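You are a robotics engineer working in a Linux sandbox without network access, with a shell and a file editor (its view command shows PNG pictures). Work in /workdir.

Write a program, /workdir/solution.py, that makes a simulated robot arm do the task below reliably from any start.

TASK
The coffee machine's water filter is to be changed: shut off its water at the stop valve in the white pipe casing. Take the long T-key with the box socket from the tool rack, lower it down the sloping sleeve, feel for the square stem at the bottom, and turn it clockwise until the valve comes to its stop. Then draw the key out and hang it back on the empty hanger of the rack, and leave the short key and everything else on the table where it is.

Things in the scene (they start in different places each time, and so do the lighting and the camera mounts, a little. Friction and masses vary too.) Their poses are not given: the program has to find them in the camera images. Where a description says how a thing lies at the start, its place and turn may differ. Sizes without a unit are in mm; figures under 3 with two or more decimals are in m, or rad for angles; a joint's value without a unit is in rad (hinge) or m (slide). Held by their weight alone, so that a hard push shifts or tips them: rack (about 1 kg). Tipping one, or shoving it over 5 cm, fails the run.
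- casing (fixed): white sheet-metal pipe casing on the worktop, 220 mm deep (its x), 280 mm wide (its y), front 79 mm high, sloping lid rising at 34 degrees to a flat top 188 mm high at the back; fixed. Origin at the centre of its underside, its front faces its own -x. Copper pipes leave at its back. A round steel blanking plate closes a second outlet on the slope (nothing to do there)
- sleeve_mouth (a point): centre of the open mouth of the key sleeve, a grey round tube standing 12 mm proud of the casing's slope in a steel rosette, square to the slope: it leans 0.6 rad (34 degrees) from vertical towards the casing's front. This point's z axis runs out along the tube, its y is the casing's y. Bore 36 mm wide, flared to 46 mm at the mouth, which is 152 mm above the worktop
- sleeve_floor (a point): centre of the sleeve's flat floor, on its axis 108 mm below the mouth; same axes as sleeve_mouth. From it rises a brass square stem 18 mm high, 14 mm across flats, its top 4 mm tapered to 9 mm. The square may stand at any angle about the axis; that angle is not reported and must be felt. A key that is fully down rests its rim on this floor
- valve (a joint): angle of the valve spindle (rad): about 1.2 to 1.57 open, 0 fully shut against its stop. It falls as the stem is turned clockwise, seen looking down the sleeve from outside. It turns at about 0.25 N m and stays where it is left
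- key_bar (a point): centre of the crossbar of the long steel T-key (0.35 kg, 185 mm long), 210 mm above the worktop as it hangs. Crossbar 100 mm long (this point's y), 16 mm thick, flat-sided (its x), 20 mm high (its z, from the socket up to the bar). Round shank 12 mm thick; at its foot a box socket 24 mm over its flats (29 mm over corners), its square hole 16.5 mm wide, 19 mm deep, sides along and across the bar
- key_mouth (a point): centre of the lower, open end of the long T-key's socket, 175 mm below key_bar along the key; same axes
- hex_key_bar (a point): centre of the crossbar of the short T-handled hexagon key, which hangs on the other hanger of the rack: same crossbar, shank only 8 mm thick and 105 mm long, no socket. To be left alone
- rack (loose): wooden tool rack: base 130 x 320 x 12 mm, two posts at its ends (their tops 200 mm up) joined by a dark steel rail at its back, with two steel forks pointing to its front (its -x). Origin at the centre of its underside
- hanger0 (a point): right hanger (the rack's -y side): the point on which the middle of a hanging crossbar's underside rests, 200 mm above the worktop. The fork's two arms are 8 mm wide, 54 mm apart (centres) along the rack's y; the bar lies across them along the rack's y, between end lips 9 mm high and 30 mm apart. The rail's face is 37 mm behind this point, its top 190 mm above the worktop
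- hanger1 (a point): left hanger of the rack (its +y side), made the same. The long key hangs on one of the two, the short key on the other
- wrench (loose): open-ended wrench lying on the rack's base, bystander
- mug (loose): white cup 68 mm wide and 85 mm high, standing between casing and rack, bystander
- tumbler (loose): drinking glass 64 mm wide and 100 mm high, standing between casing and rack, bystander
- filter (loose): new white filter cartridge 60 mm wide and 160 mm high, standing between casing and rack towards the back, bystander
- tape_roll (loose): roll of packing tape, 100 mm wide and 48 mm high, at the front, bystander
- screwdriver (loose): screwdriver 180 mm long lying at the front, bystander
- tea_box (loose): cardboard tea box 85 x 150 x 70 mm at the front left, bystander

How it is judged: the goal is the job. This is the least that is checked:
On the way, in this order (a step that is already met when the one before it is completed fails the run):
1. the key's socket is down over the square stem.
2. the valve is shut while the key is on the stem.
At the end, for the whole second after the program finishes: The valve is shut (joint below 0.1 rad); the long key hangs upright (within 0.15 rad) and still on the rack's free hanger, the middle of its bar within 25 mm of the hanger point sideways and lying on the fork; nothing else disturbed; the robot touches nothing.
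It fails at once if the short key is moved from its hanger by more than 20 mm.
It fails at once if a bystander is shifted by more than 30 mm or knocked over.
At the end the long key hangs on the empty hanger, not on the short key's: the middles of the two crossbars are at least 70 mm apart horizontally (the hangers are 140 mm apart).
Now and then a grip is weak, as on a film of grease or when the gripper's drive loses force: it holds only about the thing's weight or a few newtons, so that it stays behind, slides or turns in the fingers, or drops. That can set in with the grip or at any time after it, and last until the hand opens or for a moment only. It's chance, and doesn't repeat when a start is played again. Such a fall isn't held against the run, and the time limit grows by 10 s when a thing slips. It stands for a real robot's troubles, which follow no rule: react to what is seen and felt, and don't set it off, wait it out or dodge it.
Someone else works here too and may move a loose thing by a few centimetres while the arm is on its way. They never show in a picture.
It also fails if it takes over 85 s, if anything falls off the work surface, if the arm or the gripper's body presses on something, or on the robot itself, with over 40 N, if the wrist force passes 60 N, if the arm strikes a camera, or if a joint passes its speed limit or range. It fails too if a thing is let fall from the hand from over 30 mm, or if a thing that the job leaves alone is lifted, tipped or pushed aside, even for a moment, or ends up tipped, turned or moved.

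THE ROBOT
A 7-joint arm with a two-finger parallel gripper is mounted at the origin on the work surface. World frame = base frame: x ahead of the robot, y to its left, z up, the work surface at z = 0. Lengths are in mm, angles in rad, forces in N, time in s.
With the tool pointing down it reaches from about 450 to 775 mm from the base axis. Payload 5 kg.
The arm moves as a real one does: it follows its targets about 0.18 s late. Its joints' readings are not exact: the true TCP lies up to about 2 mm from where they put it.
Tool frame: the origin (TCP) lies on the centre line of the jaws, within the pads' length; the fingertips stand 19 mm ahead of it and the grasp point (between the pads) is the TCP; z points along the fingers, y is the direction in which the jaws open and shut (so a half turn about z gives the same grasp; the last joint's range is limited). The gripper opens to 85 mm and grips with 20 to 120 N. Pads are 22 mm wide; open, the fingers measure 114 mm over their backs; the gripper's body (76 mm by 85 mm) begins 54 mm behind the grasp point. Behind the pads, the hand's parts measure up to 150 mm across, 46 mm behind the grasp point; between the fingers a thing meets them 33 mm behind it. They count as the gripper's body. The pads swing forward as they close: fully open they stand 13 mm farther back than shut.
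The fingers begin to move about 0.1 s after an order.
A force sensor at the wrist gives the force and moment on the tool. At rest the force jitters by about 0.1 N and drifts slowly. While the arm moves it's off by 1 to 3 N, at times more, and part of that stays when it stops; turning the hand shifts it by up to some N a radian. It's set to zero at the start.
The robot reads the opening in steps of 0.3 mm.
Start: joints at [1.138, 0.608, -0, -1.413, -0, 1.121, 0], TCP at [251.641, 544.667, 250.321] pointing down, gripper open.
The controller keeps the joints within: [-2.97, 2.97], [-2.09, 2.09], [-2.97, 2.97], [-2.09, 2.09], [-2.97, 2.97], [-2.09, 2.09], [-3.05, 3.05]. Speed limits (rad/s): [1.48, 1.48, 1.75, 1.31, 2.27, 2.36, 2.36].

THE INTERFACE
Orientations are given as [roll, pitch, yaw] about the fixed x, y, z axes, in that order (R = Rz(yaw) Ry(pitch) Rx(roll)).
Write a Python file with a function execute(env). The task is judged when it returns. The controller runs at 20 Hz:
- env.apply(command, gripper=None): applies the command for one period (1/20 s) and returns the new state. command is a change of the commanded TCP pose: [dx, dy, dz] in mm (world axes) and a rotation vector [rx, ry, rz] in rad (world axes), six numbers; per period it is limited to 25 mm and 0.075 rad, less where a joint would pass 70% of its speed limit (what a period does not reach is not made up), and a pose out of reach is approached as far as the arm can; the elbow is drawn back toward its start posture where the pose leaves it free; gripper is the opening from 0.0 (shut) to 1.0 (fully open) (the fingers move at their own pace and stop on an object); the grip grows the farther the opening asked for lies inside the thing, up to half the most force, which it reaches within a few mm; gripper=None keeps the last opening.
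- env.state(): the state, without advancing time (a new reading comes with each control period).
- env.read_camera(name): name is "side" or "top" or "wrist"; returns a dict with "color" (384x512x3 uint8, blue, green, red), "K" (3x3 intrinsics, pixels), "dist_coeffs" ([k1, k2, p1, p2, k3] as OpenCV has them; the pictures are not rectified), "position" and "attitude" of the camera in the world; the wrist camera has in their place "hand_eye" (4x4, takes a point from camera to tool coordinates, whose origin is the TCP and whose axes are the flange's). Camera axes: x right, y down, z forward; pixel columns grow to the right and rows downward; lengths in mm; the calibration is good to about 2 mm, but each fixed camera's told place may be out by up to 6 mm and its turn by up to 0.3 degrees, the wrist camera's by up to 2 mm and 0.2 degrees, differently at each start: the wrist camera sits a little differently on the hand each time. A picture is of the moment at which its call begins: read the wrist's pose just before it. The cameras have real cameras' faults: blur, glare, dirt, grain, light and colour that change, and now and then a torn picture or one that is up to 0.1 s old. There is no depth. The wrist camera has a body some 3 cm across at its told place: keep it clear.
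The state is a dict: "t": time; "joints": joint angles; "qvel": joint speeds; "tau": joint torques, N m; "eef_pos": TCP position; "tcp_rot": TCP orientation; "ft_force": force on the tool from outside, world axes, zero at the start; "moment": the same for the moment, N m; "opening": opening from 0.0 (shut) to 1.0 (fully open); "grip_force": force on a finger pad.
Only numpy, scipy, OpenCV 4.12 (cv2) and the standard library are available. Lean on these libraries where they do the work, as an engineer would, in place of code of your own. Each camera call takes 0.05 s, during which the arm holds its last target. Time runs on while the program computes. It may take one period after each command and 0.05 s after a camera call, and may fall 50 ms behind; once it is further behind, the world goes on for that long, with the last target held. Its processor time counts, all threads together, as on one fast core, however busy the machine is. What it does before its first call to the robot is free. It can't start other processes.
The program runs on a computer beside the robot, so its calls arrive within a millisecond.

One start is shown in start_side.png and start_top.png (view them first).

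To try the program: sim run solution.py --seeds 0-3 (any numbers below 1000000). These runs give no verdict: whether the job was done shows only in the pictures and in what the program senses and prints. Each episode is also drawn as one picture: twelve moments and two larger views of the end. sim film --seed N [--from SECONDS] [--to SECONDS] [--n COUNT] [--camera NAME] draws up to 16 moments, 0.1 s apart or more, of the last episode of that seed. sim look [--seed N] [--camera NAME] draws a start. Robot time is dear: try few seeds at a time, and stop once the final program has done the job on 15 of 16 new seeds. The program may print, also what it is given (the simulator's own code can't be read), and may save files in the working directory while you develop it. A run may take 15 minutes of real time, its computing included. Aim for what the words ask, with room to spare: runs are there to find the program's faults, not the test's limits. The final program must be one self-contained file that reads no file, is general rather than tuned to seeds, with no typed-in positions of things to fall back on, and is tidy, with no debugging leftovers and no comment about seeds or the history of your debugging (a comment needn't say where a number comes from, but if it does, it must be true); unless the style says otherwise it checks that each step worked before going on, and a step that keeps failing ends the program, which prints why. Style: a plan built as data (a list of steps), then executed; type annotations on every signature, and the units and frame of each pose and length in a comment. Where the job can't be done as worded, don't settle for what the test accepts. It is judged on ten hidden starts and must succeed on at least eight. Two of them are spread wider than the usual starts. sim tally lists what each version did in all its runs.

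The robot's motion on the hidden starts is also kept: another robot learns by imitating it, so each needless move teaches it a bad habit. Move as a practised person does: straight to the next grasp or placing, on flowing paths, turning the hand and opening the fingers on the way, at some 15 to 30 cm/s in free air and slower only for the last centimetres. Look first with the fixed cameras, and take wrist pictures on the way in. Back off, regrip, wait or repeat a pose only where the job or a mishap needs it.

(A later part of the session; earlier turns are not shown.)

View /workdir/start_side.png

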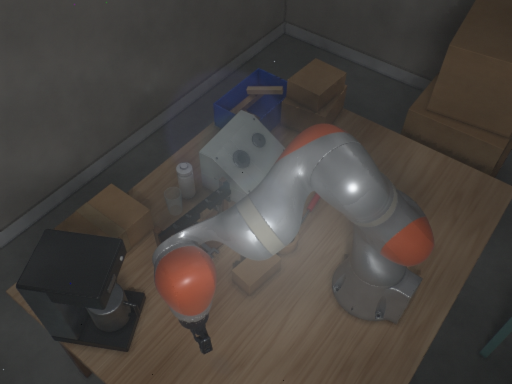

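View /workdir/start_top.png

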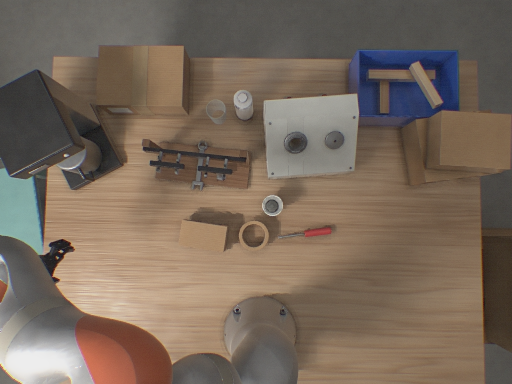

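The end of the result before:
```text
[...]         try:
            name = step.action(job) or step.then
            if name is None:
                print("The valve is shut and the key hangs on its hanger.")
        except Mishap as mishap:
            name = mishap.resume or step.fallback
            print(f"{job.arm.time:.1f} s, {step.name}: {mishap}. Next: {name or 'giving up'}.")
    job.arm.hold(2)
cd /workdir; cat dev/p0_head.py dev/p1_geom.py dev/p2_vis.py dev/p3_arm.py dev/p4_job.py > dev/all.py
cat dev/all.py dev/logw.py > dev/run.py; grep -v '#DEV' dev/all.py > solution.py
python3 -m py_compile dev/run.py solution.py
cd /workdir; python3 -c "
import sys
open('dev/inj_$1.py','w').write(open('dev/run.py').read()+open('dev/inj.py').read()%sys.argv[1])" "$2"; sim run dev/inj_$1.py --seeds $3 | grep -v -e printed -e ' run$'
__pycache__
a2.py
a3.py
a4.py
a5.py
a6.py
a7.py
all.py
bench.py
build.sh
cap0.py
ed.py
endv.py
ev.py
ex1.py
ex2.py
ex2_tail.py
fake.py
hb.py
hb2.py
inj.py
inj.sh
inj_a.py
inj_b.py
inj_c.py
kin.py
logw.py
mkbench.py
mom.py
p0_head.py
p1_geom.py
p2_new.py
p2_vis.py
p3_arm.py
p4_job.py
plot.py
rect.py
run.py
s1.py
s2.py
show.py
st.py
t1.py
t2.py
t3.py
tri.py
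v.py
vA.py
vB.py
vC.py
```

```bash
cd /workdir && cat dev/inj.py dev/logw.py dev/ed.py dev/ev.py dev/show.py; sed -n 118,165p dev/p2_vis.py; sim tally | tail -30
```

View /workdir/start_side.png

```text

MODE=%s
_cur={'step':None,'t0':0,'weak':None,'done':False}
_note=note
def note(k,*a):
    _note(k,*a)
    if k=='step':
        _cur['step']=a[0];_cur['t0']=_job.arm.time;print('  [%%.1f %%s]'%%(_job.arm.time,a[0]),end='')
        if MODE[0]=='move' and a[0] in('reach for the key','carry the key to the rack') and a[0] not in _cur:
            _cur[a[0]]=1;_job.rack=Track(_job.rack.frame@pose(MODE[1 if 'reach' in a[0] else 2],(0,0,.1)))
_ji=Job.__init__
def _init(s,env):
    global _job
    _job=s;_ji(s,env)
Job.__init__=_init
_ap=_Log.apply
def _apply(s,c,g=None):
    t=_job.arm.time
    if MODE[0]=='weak':
        _,step,delay,dur,mm=MODE
        if not _cur['done'] and _cur['step']==step and t-_cur['t0']>=delay: _cur['done']=True;_cur['weak']=t
        if _cur['weak'] is not None:
            if g>.25 and t>_cur['weak']+.2 or t>_cur['weak']+dur: _cur['weak']=None
            elif g<.1 and not(t>_cur['weak']+.3 and abs(read_load(_job)[2])>-1 and _cur.get('gone')): g=mm/85
            if _job.arm.state['grip_force']<.05 and _cur['weak'] and t>_cur['weak']+.5: _cur['n']=_cur.get('n',0)+1;_cur['gone']=_cur['n']>3
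    return _ap(s,c,g)
_Log.apply=_apply

import pickle as _pk, time as _tm
class _Log:
    def __init__(s,env): s.e=env;s.L=[];s.P=[];s.notes=[]
    def state(s): return s.e.state()
    def apply(s,c,g=None):
        st=s.e.apply(c,g);s.L.append((np.array(c),g,st));return st
    def read_camera(s,n):
        st=s.e.state();d=s.e.read_camera(n);s.P.append((n,st,d));return d
_exec=execute
def note(k,*a): _LG.notes.append((k,_LG.L[-1][2]['t'] if _LG.L else 0,len(_LG.P)-1,*[(x.frame.copy(),x.support,x.samples) if isinstance(x,Match) else x for x in a]))
def execute(env):
    global _LG
    _LG=_Log(env)
    try: _exec(_LG)
    finally:
        tag='%d_%d'%tuple(np.round(_LG.P[0][2]['position'][1:]*10))
        _pk.dump((_LG.L,_LG.P,_LG.notes),open('/workdir/data/run_%s.pkl'%tag,'wb'));print('LOG',tag)
class F:
    def __init__(s,n): s.n='/workdir/dev/'+n;s.t=open(s.n).read()
    def __call__(s,a,b):
        assert a in s.t,a
        s.t=s.t.replace(a,b);open(s.n,'w').write(s.t)
    def between(s,a,b,new):
        i=s.t.index(a);j=s.t.index(b,i);s.t=s.t[:i]+new+s.t[j:];open(s.n,'w').write(s.t)
import pickle,glob,sys
exec(open('/workdir/dev/all.py').read());np.set_printoptions(precision=2,suppress=True,linewidth=200)
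for f in sorted(glob.glob('data/run_*')):
    L,P,N=pickle.load(open(f,'rb'));st={n[3]:n[1] for n in N[::-1] if n[0]=='step'};top=[n for n in N if n[0]=='top'][0][3][0]
    tg=st.get('grip the key',99);R=[n for n in N if n[0]=='rack' and n[3][1]>.46 and n[3][2]>=75];a=[n for n in R if n[1]<tg];b=[n for n in R if n[1]>tg]
    H=[GRASP@n[4] for n in N if n[0]=='held' and n[3][1]>.56];ev=[round(n[3],1) for n in N if n[0]=='ev']
    t=np.array([s['t'] for _,_,s in L]);X=np.array([s['eef_pos'] for _,_,s in L]);v=norm(np.diff(X,axis=0),axis=1)/np.diff(t);t=t[1:]
    seg=lambda a,b,p=.6,q=.5:v[(t>st[a]+p)&(t<st[b]-q)].min() if a in st and b in st else -1
    print(f[9:-4].ljust(10),'top-wr %4.1f ret %4.1f'%(norm(top[:2,3]-a[-1][3][0][:2,3]),norm(a[-1][3][0][:2,3]-b[-1][3][0][:2,3]) if b else -1),'n',len(a),len(b),'held %.1f %.2f'%(max(norm(h[:3,3]) for h in H),max(norm(turn_between(np.eye(4),h)) for h in H)),'minv %3d %3d %3d'%(seg('reach for the key','grip the key',1,.2),seg('carry the key to the sleeve','lower the key'),seg('carry the key to the rack','hang the key')),'gf %.0f'%min(s['grip_force'] for _,_,s in L if tg+1<s['t']<st.get('let go',0) or s['t']==t[-1] and 'let go' not in st),ev)
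import sys
exec(open('/workdir/dev/all.py').read());exec(open('/workdir/dev/plot.py').read())
import pickle
np.set_printoptions(precision=1,suppress=True,linewidth=150)
L,P,N=pickle.load(open(f'/workdir/data/run_{sys.argv[1]}.pkl','rb'))
t0,t1=(float(sys.argv[2]),float(sys.argv[3])) if len(sys.argv)>2 else (0,999)
last=None
for k,t,pi,*a in N:
    if k in('g','lost') or not t0<=t<=t1: continue
    if pi!=last or k=='step': print('\n%5.2f p%d'%(t,pi),end=' ')
    last=pi;print(k,end=' ')
    if k=='held': a=[(GRASP@a[1],*a[0][1:])]; print('r%.1f'%(turn_between(np.eye(4),a[0][0])[0]*175),end=' ')
    if k=='key': a=[(a[1],*a[0][1:])]
    for x in a:
        if isinstance(x,tuple) and len(x)==3: print('%.2f/%d'%x[1:],*(() if k=='sock' else ((x[0]@SLEEVE if k=='casing' else x[0])[:3,3],'%.3f'%yaw_of(x[0]))),end=' | ')
        else: print(round(x,2) if isinstance(x,float) else x,end=' ')
print()
L=[l for l in L if t0<=l[2]['t']<=t1]
t=np.array([s['t'] for _,_,s in L]);X=np.array([s['eef_pos'] for _,_,s in L]);g={round(n[1],3):n[3:] for n in N if n[0]=='g'}
G=np.array([g.get(round(x,3),(0,)*10) for x in t])
plot([('speed,z',t,np.c_[np.r_[0,norm(np.diff(X,axis=0),axis=1)/np.diff(t)],X[:,2]]),('q',t,[s['joints'] for _,_,s in L]),('F',t,[s['ft_force'] for _,_,s in L]),('depth',t,G[:,0].clip(75,130)),('shift',t,G[:,2:4]),('f',t,G[:,4:7]),('torque swing',t,G[:,[7,1]]),('open,grip/4',t,[(min(s['opening']*85,25),s['grip_force']/4) for _,_,s in L])],'/workdir/z.png',H=150,marks=[(n[3],n[1]) for n in N if n[0]=='step'])
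im=[cv2.putText(cv2.resize((255*(d['color']/255)**.75).astype('u1'),(320,240),interpolation=cv2.INTER_AREA),'%d %.1f'%(i,s['t']),(4,230),0,.6,(0,255,0),2) for i,(nm,s,d) in enumerate(P) if t0<=s['t']<=t1][:42]
im+=[im[0]*0]*(-len(im)%6);cv2.imwrite('/workdir/w.png',np.vstack([np.hstack(im[r:r+6]) for r in range(0,len(im),6)]))
        self.free[4:-4, 4:-4] = 1
        self.tool = tool
        self.camera = pose_rpy(shot["position"], shot["attitude"]) if tool is None else tool @ shot["hand_eye"]
        if tool is not None:
            for side in (-1, 1):
                finger = [(x, side * (opening / 2 + y), z) for x in (-13, 13) for y, z in FINGER_PROFILE]
                hull = cv2.convexHull(self.pixels(place(tool, finger)).astype(np.int32))
                cv2.fillConvexPoly(self.free, hull, 0)
            self.free[int(self.pixels(place(tool, PALM_EDGE))[1]):] = 0

    def hide_key(self, key: Array) -> None:
        """Leave out the part of the picture that a key at `key` (mm, world) covers."""
        for half, top, bottom in (((11, 53), 12, -13), ((9, 10), 0, -145), ((16, 16), -142, -179)):
            corners = list(product((-half[0], half[0]), (-half[1], half[1]), (top, bottom)))
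            cv2.fillConvexPoly(self.free, cv2.convexHull(self.pixels(place(key, corners)).astype(np.int32)), 0)

    def pixels(self, points: Array) -> Array:
        """Pixel (column, row) of points (mm, world)."""
        rays = (points - self.camera[:3, 3]) @ self.camera[:3, :3] @ self.intrinsics.T
        return rays[..., :2] / np.maximum(rays[..., 2:], 1.0)

    def shows(self, pixels: Array) -> Array:
        """Which pixels lie inside the picture and clear of the fingers."""
        column, row = np.clip(pixels, 0, np.array(self.free.shape[::-1]) - 1).astype(int).T
        return self.free[row, column] > 0

    def outline(self, shape: Shape, frame: Array) -> Array:
        """Rows of the shape's edges that form its visible outline when it is at `frame` (mm, world)."""
        eye = place(inv(frame), self.camera[:3, 3])
        edges = shape.edges
        sight = eye - edges[:, :3]
        edges = edges[(sight * edges[:, 6:9]).sum(1) * (sight * edges[:, 9:12]).sum(1) < 0]
        edges = edges[self.shows(self.pixels(place(frame, edges[:, :3])))]
        if shape.solids:
            sight = unit(eye - edges[:, :3]) + 1e-9
            bounds = np.array([(box.low, box.high) for box in shape.solids])[:, :, None, :]
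            reach = (bounds - edges[:, :3]) / sight
            enter, leave = reach.min(1).max(2), reach.max(1).min(2)
            edges = edges[~(leave > np.maximum(enter, 0) + 0.5).any(0)]
        return edges

    def contrast(self, edges: Array, frame: Array, reach: int) -> tuple[Array, Array, Array]:
        """Points (mm, world), normals in the picture, and edge strength at -reach..reach pixels along them."""
        points = place(frame, edges[:, :3])
        pixels = self.pixels(points)
        along = unit(self.pixels(place(frame, edges[:, :3] + edges[:, 3:6])) - pixels)
        normals = along[:, ::-1] * (1, -1)
        taps = pixels[:, None] + normals[:, None] * np.arange(-reach - 1, reach + 2)[:, None]
versions 1-3: 28 runs
version 4, dev/ex2.py: 2 runs, on seeds 0-1; peak wrist force 61 N, highest fall 0 mm, largest shift of a thing to be left alone 0 mm
version 5, dev/run.py: 4 runs, on seeds 0-3; peak wrist force 2 N, highest fall 0 mm, largest shift of a thing to be left alone 0 mm
version 6, dev/run.py: 3 runs, on seeds 0-2; peak wrist force 61 N, highest fall 0 mm, largest shift of a thing to be left alone 39 mm
version 7, dev/run.py: 6 runs, on seeds 2-7; peak wrist force 18 N, highest fall 0 mm, largest shift of a thing to be left alone 0 mm
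version 8, dev/run.py: 6 runs, on seeds 2-3,8-11; peak wrist force 22 N, highest fall 0 mm, largest shift of a thing to be left alone 0 mm
version 9, dev/run.py: 12 runs, on seeds 3,12-22; peak wrist force 24 N, highest fall 0 mm, largest shift of a thing to be left alone 0 mm
version 10, dev/inj_a.py: 1 runs, on seeds 24; peak wrist force 0 N, highest fall 0 mm, largest shift of a thing to be left alone 0 mm
version 11, dev/inj_b.py: 1 runs, on seeds 25; peak wrist force 0 N, highest fall 0 mm, largest shift of a thing to be left alone 0 mm
version 12, dev/inj_c.py: 1 runs, on seeds 21; peak wrist force 0 N, highest fall 0 mm, largest shift of a thing to be left alone 0 mm
version 13, dev/inj_a.py: 1 runs, on seeds 24; peak wrist force 4 N, highest fall 0 mm, largest shift of a thing to be left alone 0 mm
version 14, dev/inj_b.py: 1 runs, on seeds 25; peak wrist force 20 N, highest fall 0 mm, largest shift of a thing to be left alone 0 mm
version 15, dev/inj_c.py: 1 runs, on seeds 21; peak wrist force 7 N, highest fall 0 mm, largest shift of a thing to be left alone 0 mm
The program as it stands hasn't run.
```

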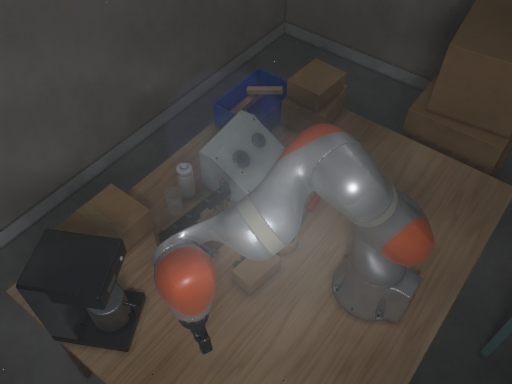

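```bash
cd /workdir && ls -t data/run_* | head -4; python3 - <<'E'
import pickle,glob,os
exec(open('/workdir/dev/all.py').read());np.set_printoptions(precision=2,suppress=True,linewidth=200)
fs=sorted(glob.glob('data/run_*'),key=os.path.getmtime)[-12:]
for f in fs:
    L,P,N=pickle.load(open(f,'rb'));st={n[3]:n[1] for n in N[::-1] if n[0]=='step'}
    t0=st.get('carry the key to the sleeve')
    if t0 is None: continue
    print(f,list(st)[:1])
    z0=None
    rows=[(s['t']-t0,s['eef_pos'][2],s['ft_force'][2],s['grip_force'],s['opening']*85) for _,_,s in L if t0-.8<s['t']<t0+1.6]
    r=np.array(rows);print(' z ',(r[::2,1]-r[16,1]).round(0));print(' fz',r[::2,2].round(1));print(' gf',r[::2,3].round(0))
E
```

```text
data/run_325_12894.pkl
data/run_11_13070.pkl
data/run_360_12923.pkl
data/run_41_12768.pkl
data/run_159_12970.pkl ['let go']
 z  [ 48.  36.  20.  12.   5.   1.   0.  -0.   0.   3.  10.  22.  47.  70. 106. 129. 156. 187. 205. 221. 224. 220.]
 fz [ 0.2 -0.7 -0.9 -0.7 -0.8 -0.8 -0.2  6.7 -4.7 -4.9 -5.3 -5.3 -6.6 -4.6 -3.5 -5.1 -2.7 -4.2 -2.4 -2.5 -3.  -1.7]
 gf [ 0.  0.  0.  0.  0.  0.  0. 60. 58. 58. 58. 58. 58. 58. 58. 58. 58. 58. 58. 58. 58. 58.]
data/run_165_13057.pkl ['let go']
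 z  [ 48.  36.  21.  12.   5.   1.   0.  -0.   0.   3.  10.  22.  47.  70. 106. 129. 156. 187. 206. 223. 227. 224.]
 fz [ 0.5 -1.2 -0.8 -0.2 -1.5 -0.8 -0.8  6.3 -4.3 -4.7 -4.6 -4.1 -5.5 -4.6 -2.3 -4.2 -2.8 -4.1 -2.  -1.4 -2.6 -3.7]
 gf [ 0.  0.  0.  0.  0.  0.  0. 60. 59. 59. 59. 59. 59. 59. 59. 59. 59. 59. 59. 59. 59. 59.]
data/run_203_13048.pkl ['let go']
 z  [ 44.  28.  20.  11.   5.   1.   0.  -0.   0.   3.  10.  22.  47.  70. 107. 129. 156. 187. 205. 222. 225.]
 fz [ 0.4 -1.1  1.   0.5 -0.7  0.  -0.   6.5 -4.1 -4.2 -4.2 -5.6 -6.7 -3.6 -5.8 -4.9 -2.6 -5.8 -1.3 -1.2 -1.5]
 gf [ 0.  0.  0.  0.  0.  0.  0. 60. 59. 59. 59. 59. 59. 59. 59. 59. 59. 59. 59. 59. 59.]
data/run_281_12897.pkl ['let go']
 z  [ 45.  29.  19.  10.   4.   1.   0.  -0.   0.   3.  10.  22.  47.  70. 106. 129. 156. 187. 205. 222. 225.]
 fz [ 0.   0.6 -0.  -0.9 -0.7 -0.2  0.4  7.  -3.6 -4.3 -4.  -5.3 -7.7 -3.1 -2.1 -5.1 -2.8 -5.3 -2.2 -1.  -1.2]
 gf [ 0.  0.  0.  0.  0.  0.  0. 60. 58. 58. 58. 58. 58. 59. 27. 65. 65. 65. 65. 65. 65.]
data/run_-64_13017.pkl ['let go']
 z  [ 47.  35.  20.  11.   5.   1.   0.  -0.   0.   3.  10.  22.  47.  70. 106. 129. 156. 187. 205. 222. 225. 222.]
 fz [ 0.9  0.6  1.   0.5 -0.1  0.2  0.2  5.7 -4.2 -3.5 -3.8 -5.  -6.4 -2.9 -1.9 -5.  -2.8 -3.8 -2.3 -0.6 -1.  -3.1]
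 gf [ 0.  0.  0.  0.  0.  0.  0. 60. 59. 59. 59. 59. 59. 59. 59. 59. 59. 59. 59. 59. 59. 59.]
data/run_-10_13027.pkl ['let go']
 z  [ 45.  29.  21.  12.   5.   1.   0.  -0.   0.   3.  10.  22.  47.  70. 106. 127. 151. 176. 188. 194. 190.]
 fz [ 0.7 -1.   0.5 -0.5 -0.6 -1.   0.   7.6 -3.9 -3.4 -4.1 -5.4 -5.7 -4.3 -2.5 -4.9 -1.3 -2.9 -2.3 -2.7 -2.9]
 gf [ 0.  0.  0.  0.  0.  0.  0. 60. 59. 59. 59. 59. 59. 59. 59. 59. 59. 59. 59. 59. 59.]
data/run_86_12985.pkl ['let go']
 z  [ 47.  34.  19.  11.   4.   1.   0.  -0.   0.   3.  10.  22.  47.  70. 106. 127. 151. 176. 187. 192. 188.]
 fz [ 0.9 -0.7  0.2 -1.5 -1.5 -1.2 -0.7  6.  -4.  -3.1 -4.6 -5.2 -6.6 -4.2 -4.2 -4.4 -2.7 -2.6 -1.2 -3.6 -3.3]
 gf [ 0.  0.  0.  0.  0.  0.  0. 60. 59. 59. 59. 59. 59. 59. 59. 59. 59. 59. 59. 59. 59.]
data/run_332_13057.pkl ['let go']
 z  [ 48.  36.  21.  12.   5.   1.   0.  -0.   0.   3.  10.  22.  47.  70. 106. 129. 156. 187. 204. 221. 224.]
 fz [ 0.9 -0.8 -0.4 -0.9 -0.9 -0.4 -0.5  9.  -4.1 -4.2 -4.5 -4.5 -4.5 -2.9 -1.7 -4.2 -1.6 -4.1 -2.4 -2.   0.3]
 gf [ 0.  0.  0.  0.  0.  0.  0. 60. 58. 58. 58. 58. 58. 58. 58. 58. 58. 58. 58. 58. 58.]
data/run_41_12768.pkl ['let go']
 z  [ 43.  26.  18.   9.   3.   1.  -0.  -0.   0.   3.  10.  22.  47.  70. 107. 129. 156. 187. 205. 223. 225.]
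 fz [ 0.6 -1.2  0.6  0.4  0.3  0.6  0.6  7.7 -4.1 -4.6 -3.8 -4.2 -6.4 -3.1 -3.3 -6.  -1.8 -3.2 -2.  -1.3 -0.1]
 gf [ 0.  0.  0.  0.  0.  0.  0. 59. 58. 58. 58. 58. 58. 58. 58. 58. 58. 58. 58. 58. 58.]
data/run_360_12923.pkl ['look for the key']
 z  [ 42.  26.  18.   9.   4.   1.   0.  -0.   0.   3.  10.  22.  47.  70. 106. 128. 151. 167. 174.]
 fz [-0.9 -1.   0.4 -1.1 -0.9 -0.3  0.1  2.8 -4.1 -4.2 -4.6 -3.3 -2.1  0.1  0.7  0.2  1.3  1.3  0.5]
 gf [0. 0. 0. 0. 0. 0. 0. 3. 2. 2. 2. 1. 0. 0. 0. 0. 0. 0. 0.]
data/run_11_13070.pkl ['let go']
 z  [ 52.  34.  25.  15.   7.   2.   1.  -0.   0.   1.   6.  16.  39.  58.  83. 116. 140. 170. 182. 191. 191. 184.]
 fz [-0.6  0.3  0.6 -0.5 -1.5 -0.2  0.3 -0.   7.6 -3.7 -3.8 -4.9 -3.8 -3.2 -1.5 -3.6 -1.3 -0.5 -2.7 -0.3  0.2 -2.4]
 gf [ 0.  0.  0.  0.  0.  0.  0.  0. 60. 59. 59. 59. 59. 59. 59. 59. 59. 59. 59. 59. 59. 59.]
data/run_325_12894.pkl ['let go']
 z  [ 44.  28.  19.  10.   4.   1.   0.  -0.   0.   3.  10.  22.  47.  70. 106. 129. 155. 187. 206. 224. 228. 226.]
 fz [ 1.3  0.4 -0.2 -0.7 -0.5  0.2  0.2  5.8 -3.9 -4.1 -3.9 -4.4 -7.4 -3.4 -1.4 -4.4 -1.7 -3.8 -1.8 -0.9 -2.  -2.2]
 gf [ 0.  0.  0.  0.  0.  0.  0. 60. 59. 58. 58. 58. 58. 58. 58. 58. 58. 58. 58. 58. 58. 58.]
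```

```bash
cd /workdir && python3 - <<'E'
import pickle,glob,os
exec(open('/workdir/dev/all.py').read());np.set_printoptions(precision=1,suppress=True,linewidth=220)
fs=sorted(glob.glob('data/run_*'),key=os.path.getmtime)
for f in fs:
    L,P,N=pickle.load(open(f,'rb'));st={n[3]:n[1] for n in N[::-1] if n[0]=='step'}
    t0=st.get('carry the key to the sleeve');t1=st.get('let go')
    if t0 is None or t1 is None: continue
    r=np.array([(s['t'],s['grip_force'],s['opening']*85,*s['ft_force']) for _,_,s in L if t0<s['t']<t1])
    i=r[:,1].argmin()
    if r[i,1]<50:
        print(f,[n[3] for n in N if n[0]=='step' and n[1]<r[i,0]][-1]);print(r[max(i-8,0):i+10].T)
        print([(round(n[1],1),(GRASP@n[4])[:3,3].round(1).tolist(),round(turn_between(np.eye(4),GRASP@n[4])[0],2)) for n in N if n[0]=='held' and abs(n[1]-r[i,0])<1.2])
E
python3 dev/show.py 360_12923 2 9
```

```text
data/run_248_12954.pkl carry the key to the sleeve
[[ 3.3  3.4  3.4  3.5  3.5  3.5  3.6  3.6  3.8  3.8  3.9  3.9  4.   4.   4.1  4.2  4.2  4.2]
 [60.1 58.6 58.3 58.1 58.1 58.1 56.9 46.1 44.1 64.7 64.5 64.5 64.5 64.5 64.5 64.5 64.5 64.5]
 [15.  15.  15.  15.  15.  15.  15.  15.3 15.3 15.  15.  15.  15.  15.  15.  15.  15.  15. ]
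 [ 0.2  0.9 -0.9 -0.3  0.   0.3  0.8  0.9  1.3  2.5  2.9  2.8  2.7  0.5  0.9  0.6 -0.8  0.8]
 [ 2.4  0.6  0.4  1.1  0.3  1.   1.   0.1 -0.3  1.1 -0.8 -0.5  0.2  2.   0.7  0.1  0.9  1.2]
 [ 9.6 -3.8 -3.7 -3.7 -4.  -4.5 -3.7 -3.5 -2.7 -6.6 -5.4 -3.6 -3.3 -1.5 -6.3 -4.1 -2.6 -2.7]]
[(3.6, [-0.7, -0.3, -0.3], np.float64(0.0)), (4.0, [-0.7, 0.1, -1.5], np.float64(0.02)), (4.2, [-0.2, 0.3, -1.4], np.float64(0.02)), (4.5, [-0.1, -0.0, -1.6], np.float64(0.03)), (4.8, [0.0, 0.0, -1.3], np.float64(0.03))]
data/run_66_13098.pkl seat the socket
[[ 8.8  8.9  8.9  9.   9.   9.1  9.1  9.2  9.2  9.3  9.3  9.4  9.4  9.5  9.5  9.6  9.6  9.7]
 [58.9 58.9 58.9 58.9 58.8 58.5 38.1 30.7 28.8 64.  64.  64.  64.  64.  64.  64.  64.  64. ]
 [15.  15.  15.  15.  15.  15.  15.3 15.5 15.5 15.  15.  15.  15.  15.  15.  15.  15.  15. ]
 [-0.7 -0.8 -0.6 -0.3  1.   0.5 -0.  -0.1 -0.1  0.1  0.3  0.2  0.   0.2  0.1 -0.   0.2  0.1]
 [-0.2 -0.3 -0.5 -0.3 -0.5 -0.8 -0.6 -1.  -1.1 -0.5 -1.2 -1.  -0.8 -1.  -0.4 -0.4  0.1 -0.1]
 [-3.6 -3.1 -3.2 -3.  -2.5 -2.6 -3.2 -3.2 -3.1 -3.6 -3.8 -3.5 -3.4 -3.7 -3.4 -3.5 -3.3 -3.1]]
[]
data/run_281_12897.pkl carry the key to the sleeve
[[ 3.9  3.9  4.   4.   4.1  4.2  4.2  4.2  4.3  4.4  4.5  4.5  4.5  4.7  4.7  4.8  4.8  4.8]
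 [58.5 58.5 58.5 58.5 58.5 58.5 58.5 58.5 26.8 64.5 64.5 64.6 64.6 64.6 64.6 64.6 64.5 64.6]
 [15.  15.  15.  15.  15.  15.  15.  15.  15.5 15.  15.  15.  15.  15.  15.  15.  15.  15. ]
 [ 0.7  0.4  1.1  1.1  0.1  1.2  0.5  0.3  0.9  1.1  1.1 -0.7  0.5  0.1  1.6  0.4 -0.6  1.3]
 [-0.4  0.3  0.1 -0.8 -0.8 -0.1  0.3  0.1  0.4 -0.4  0.2 -0.3 -0.7  1.4  2.4  2.8  0.7  0.6]
 [-4.  -5.9 -5.3 -5.1 -7.7 -6.1 -3.1 -2.4 -2.1 -4.8 -5.1 -2.9 -2.8 -3.1 -5.3 -3.8 -2.2 -0.9]]
[(4.0, [0.1, -0.3, 0.1], np.float64(-0.0)), (4.2, [0.2, -0.5, 0.4], np.float64(-0.0)), (4.5, [-0.8, 0.0, -1.7], np.float64(0.01)), (4.8, [-0.3, 0.0, -2.0], np.float64(0.01)), (5.2, [-0.0, -0.1, -1.9], np.float64(0.01)), (5.5, [-0.0, -0.3, -1.9], np.float64(0.01))]
data/run_11_13070.pkl shut the valve
[[14.7 14.7 14.8 14.8 14.9 14.9 15.  15.  15.1 15.1 15.2 15.2 15.3 15.3 15.4 15.4 15.5 15.5]
 [15.5 17.3 18.5 19.5 18.2 14.6 14.4 12.3 11.8 11.9 12.4 12.5 12.5 12.3 12.1 12.1 12.1 12.1]
 [15.8 15.8 15.8 15.8 15.8 15.8 15.8 15.8 15.8 15.8 15.8 15.8 15.8 15.8 15.8 15.8 15.8 15.8]
 [-6.  -6.2 -5.9 -5.7 -5.2 -2.6 -0.5  0.7  0.5  1.1  0.4  1.   0.3 -0.7 -0.5  0.1  0.5  0.1]
 [-0.2  0.1  0.2 -1.  -0.9 -0.3  0.  -0.4  0.9  0.5 -0.4  0.5  1.1  0.7  0.7 -0.2  0.1 -0. ]
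 [ 5.4  5.7  5.5  5.2  3.4  0.7 -0.6 -2.6 -3.8 -4.1 -3.2 -3.  -2.3 -2.7 -2.4 -2.4 -2.3 -2.4]]
[(15.8, [-0.1, -1.1, -0.6], np.float64(-0.0)), (16.1, [-0.1, -1.0, -0.6], np.float64(-0.0))]

 2.19 p1 rack 0.46/88 [ 477.2 -161.9   -0.5] -0.281 | sock -1 0.00/0 | 0.00/0 | 0.56/33 | sock 1 0.21/56 | 0.56/40 | 0.11/52 | ev -0.76 
 2.49 p2 rack 0.49/139 [ 477.  -160.8   -0.7] -0.279 | sock -1 0.36/42 | 0.34/26 | 0.48/52 | sock 1 0.24/55 | 0.60/43 | 0.18/52 | ev -1.29 
 2.79 p3 rack 0.49/185 [ 479.5 -161.4   -0.6] -0.293 | sock -1 0.71/51 | 0.53/37 | 0.30/52 | sock 1 0.47/34 | 0.56/40 | 0.00/0 | ev -1.56 
 3.09 p4 rack 0.61/161 [ 480.5 -162.1   -1.8] -0.288 | sock -1 0.72/49 | 0.51/33 | 0.26/52 | sock 1 0.00/0 | 0.00/0 | 0.00/0 | ev -1.82 
 3.24 p5 rack 0.68/152 [ 480.6 -161.6   -1.5] -0.286 | sock -1 0.78/44 | 0.53/32 | 0.38/32 | sock 1 0.00/0 | 0.00/0 | 0.00/0 | ev -2.19 
 3.39 p6 rack 0.67/148 [ 480.5 -161.2   -2. ] -0.283 | sock -1 0.76/45 | 0.53/27 | 0.46/28 | sock 1 0.00/0 | 0.00/0 | 0.00/0 | ev -2.58 
 3.54 p7 rack 0.66/147 [ 480.3 -160.6   -1.9] -0.282 | sock -1 0.78/47 | 0.50/31 | 0.50/29 | sock 1 0.00/0 | 0.00/0 | 0.00/0 | ev -3.04 
 3.69 p8 rack 0.61/142 [ 479.9 -160.5   -1.9] -0.278 | sock -1 0.78/48 | 0.51/34 | 0.72/24 | sock 1 0.00/0 | 0.00/0 | 0.00/0 | ev -3.61 
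 3.99 p8 step grip the key 
 4.39 p8 step carry the key to the sleeve 
 4.79 p9 held r1.5 0.56/129 [ -1.5  -1.  -23.1] 0.000 | casing 0.00/0 [565.5 311.2 152. ] -0.005 | 
 5.09 p10 held r5.3 0.23/139 [  1.2   0.2 -33. ] -0.000 | casing 0.00/0 [565.5 311.2 152. ] -0.005 | 
 5.29 p10 step look for the key
```

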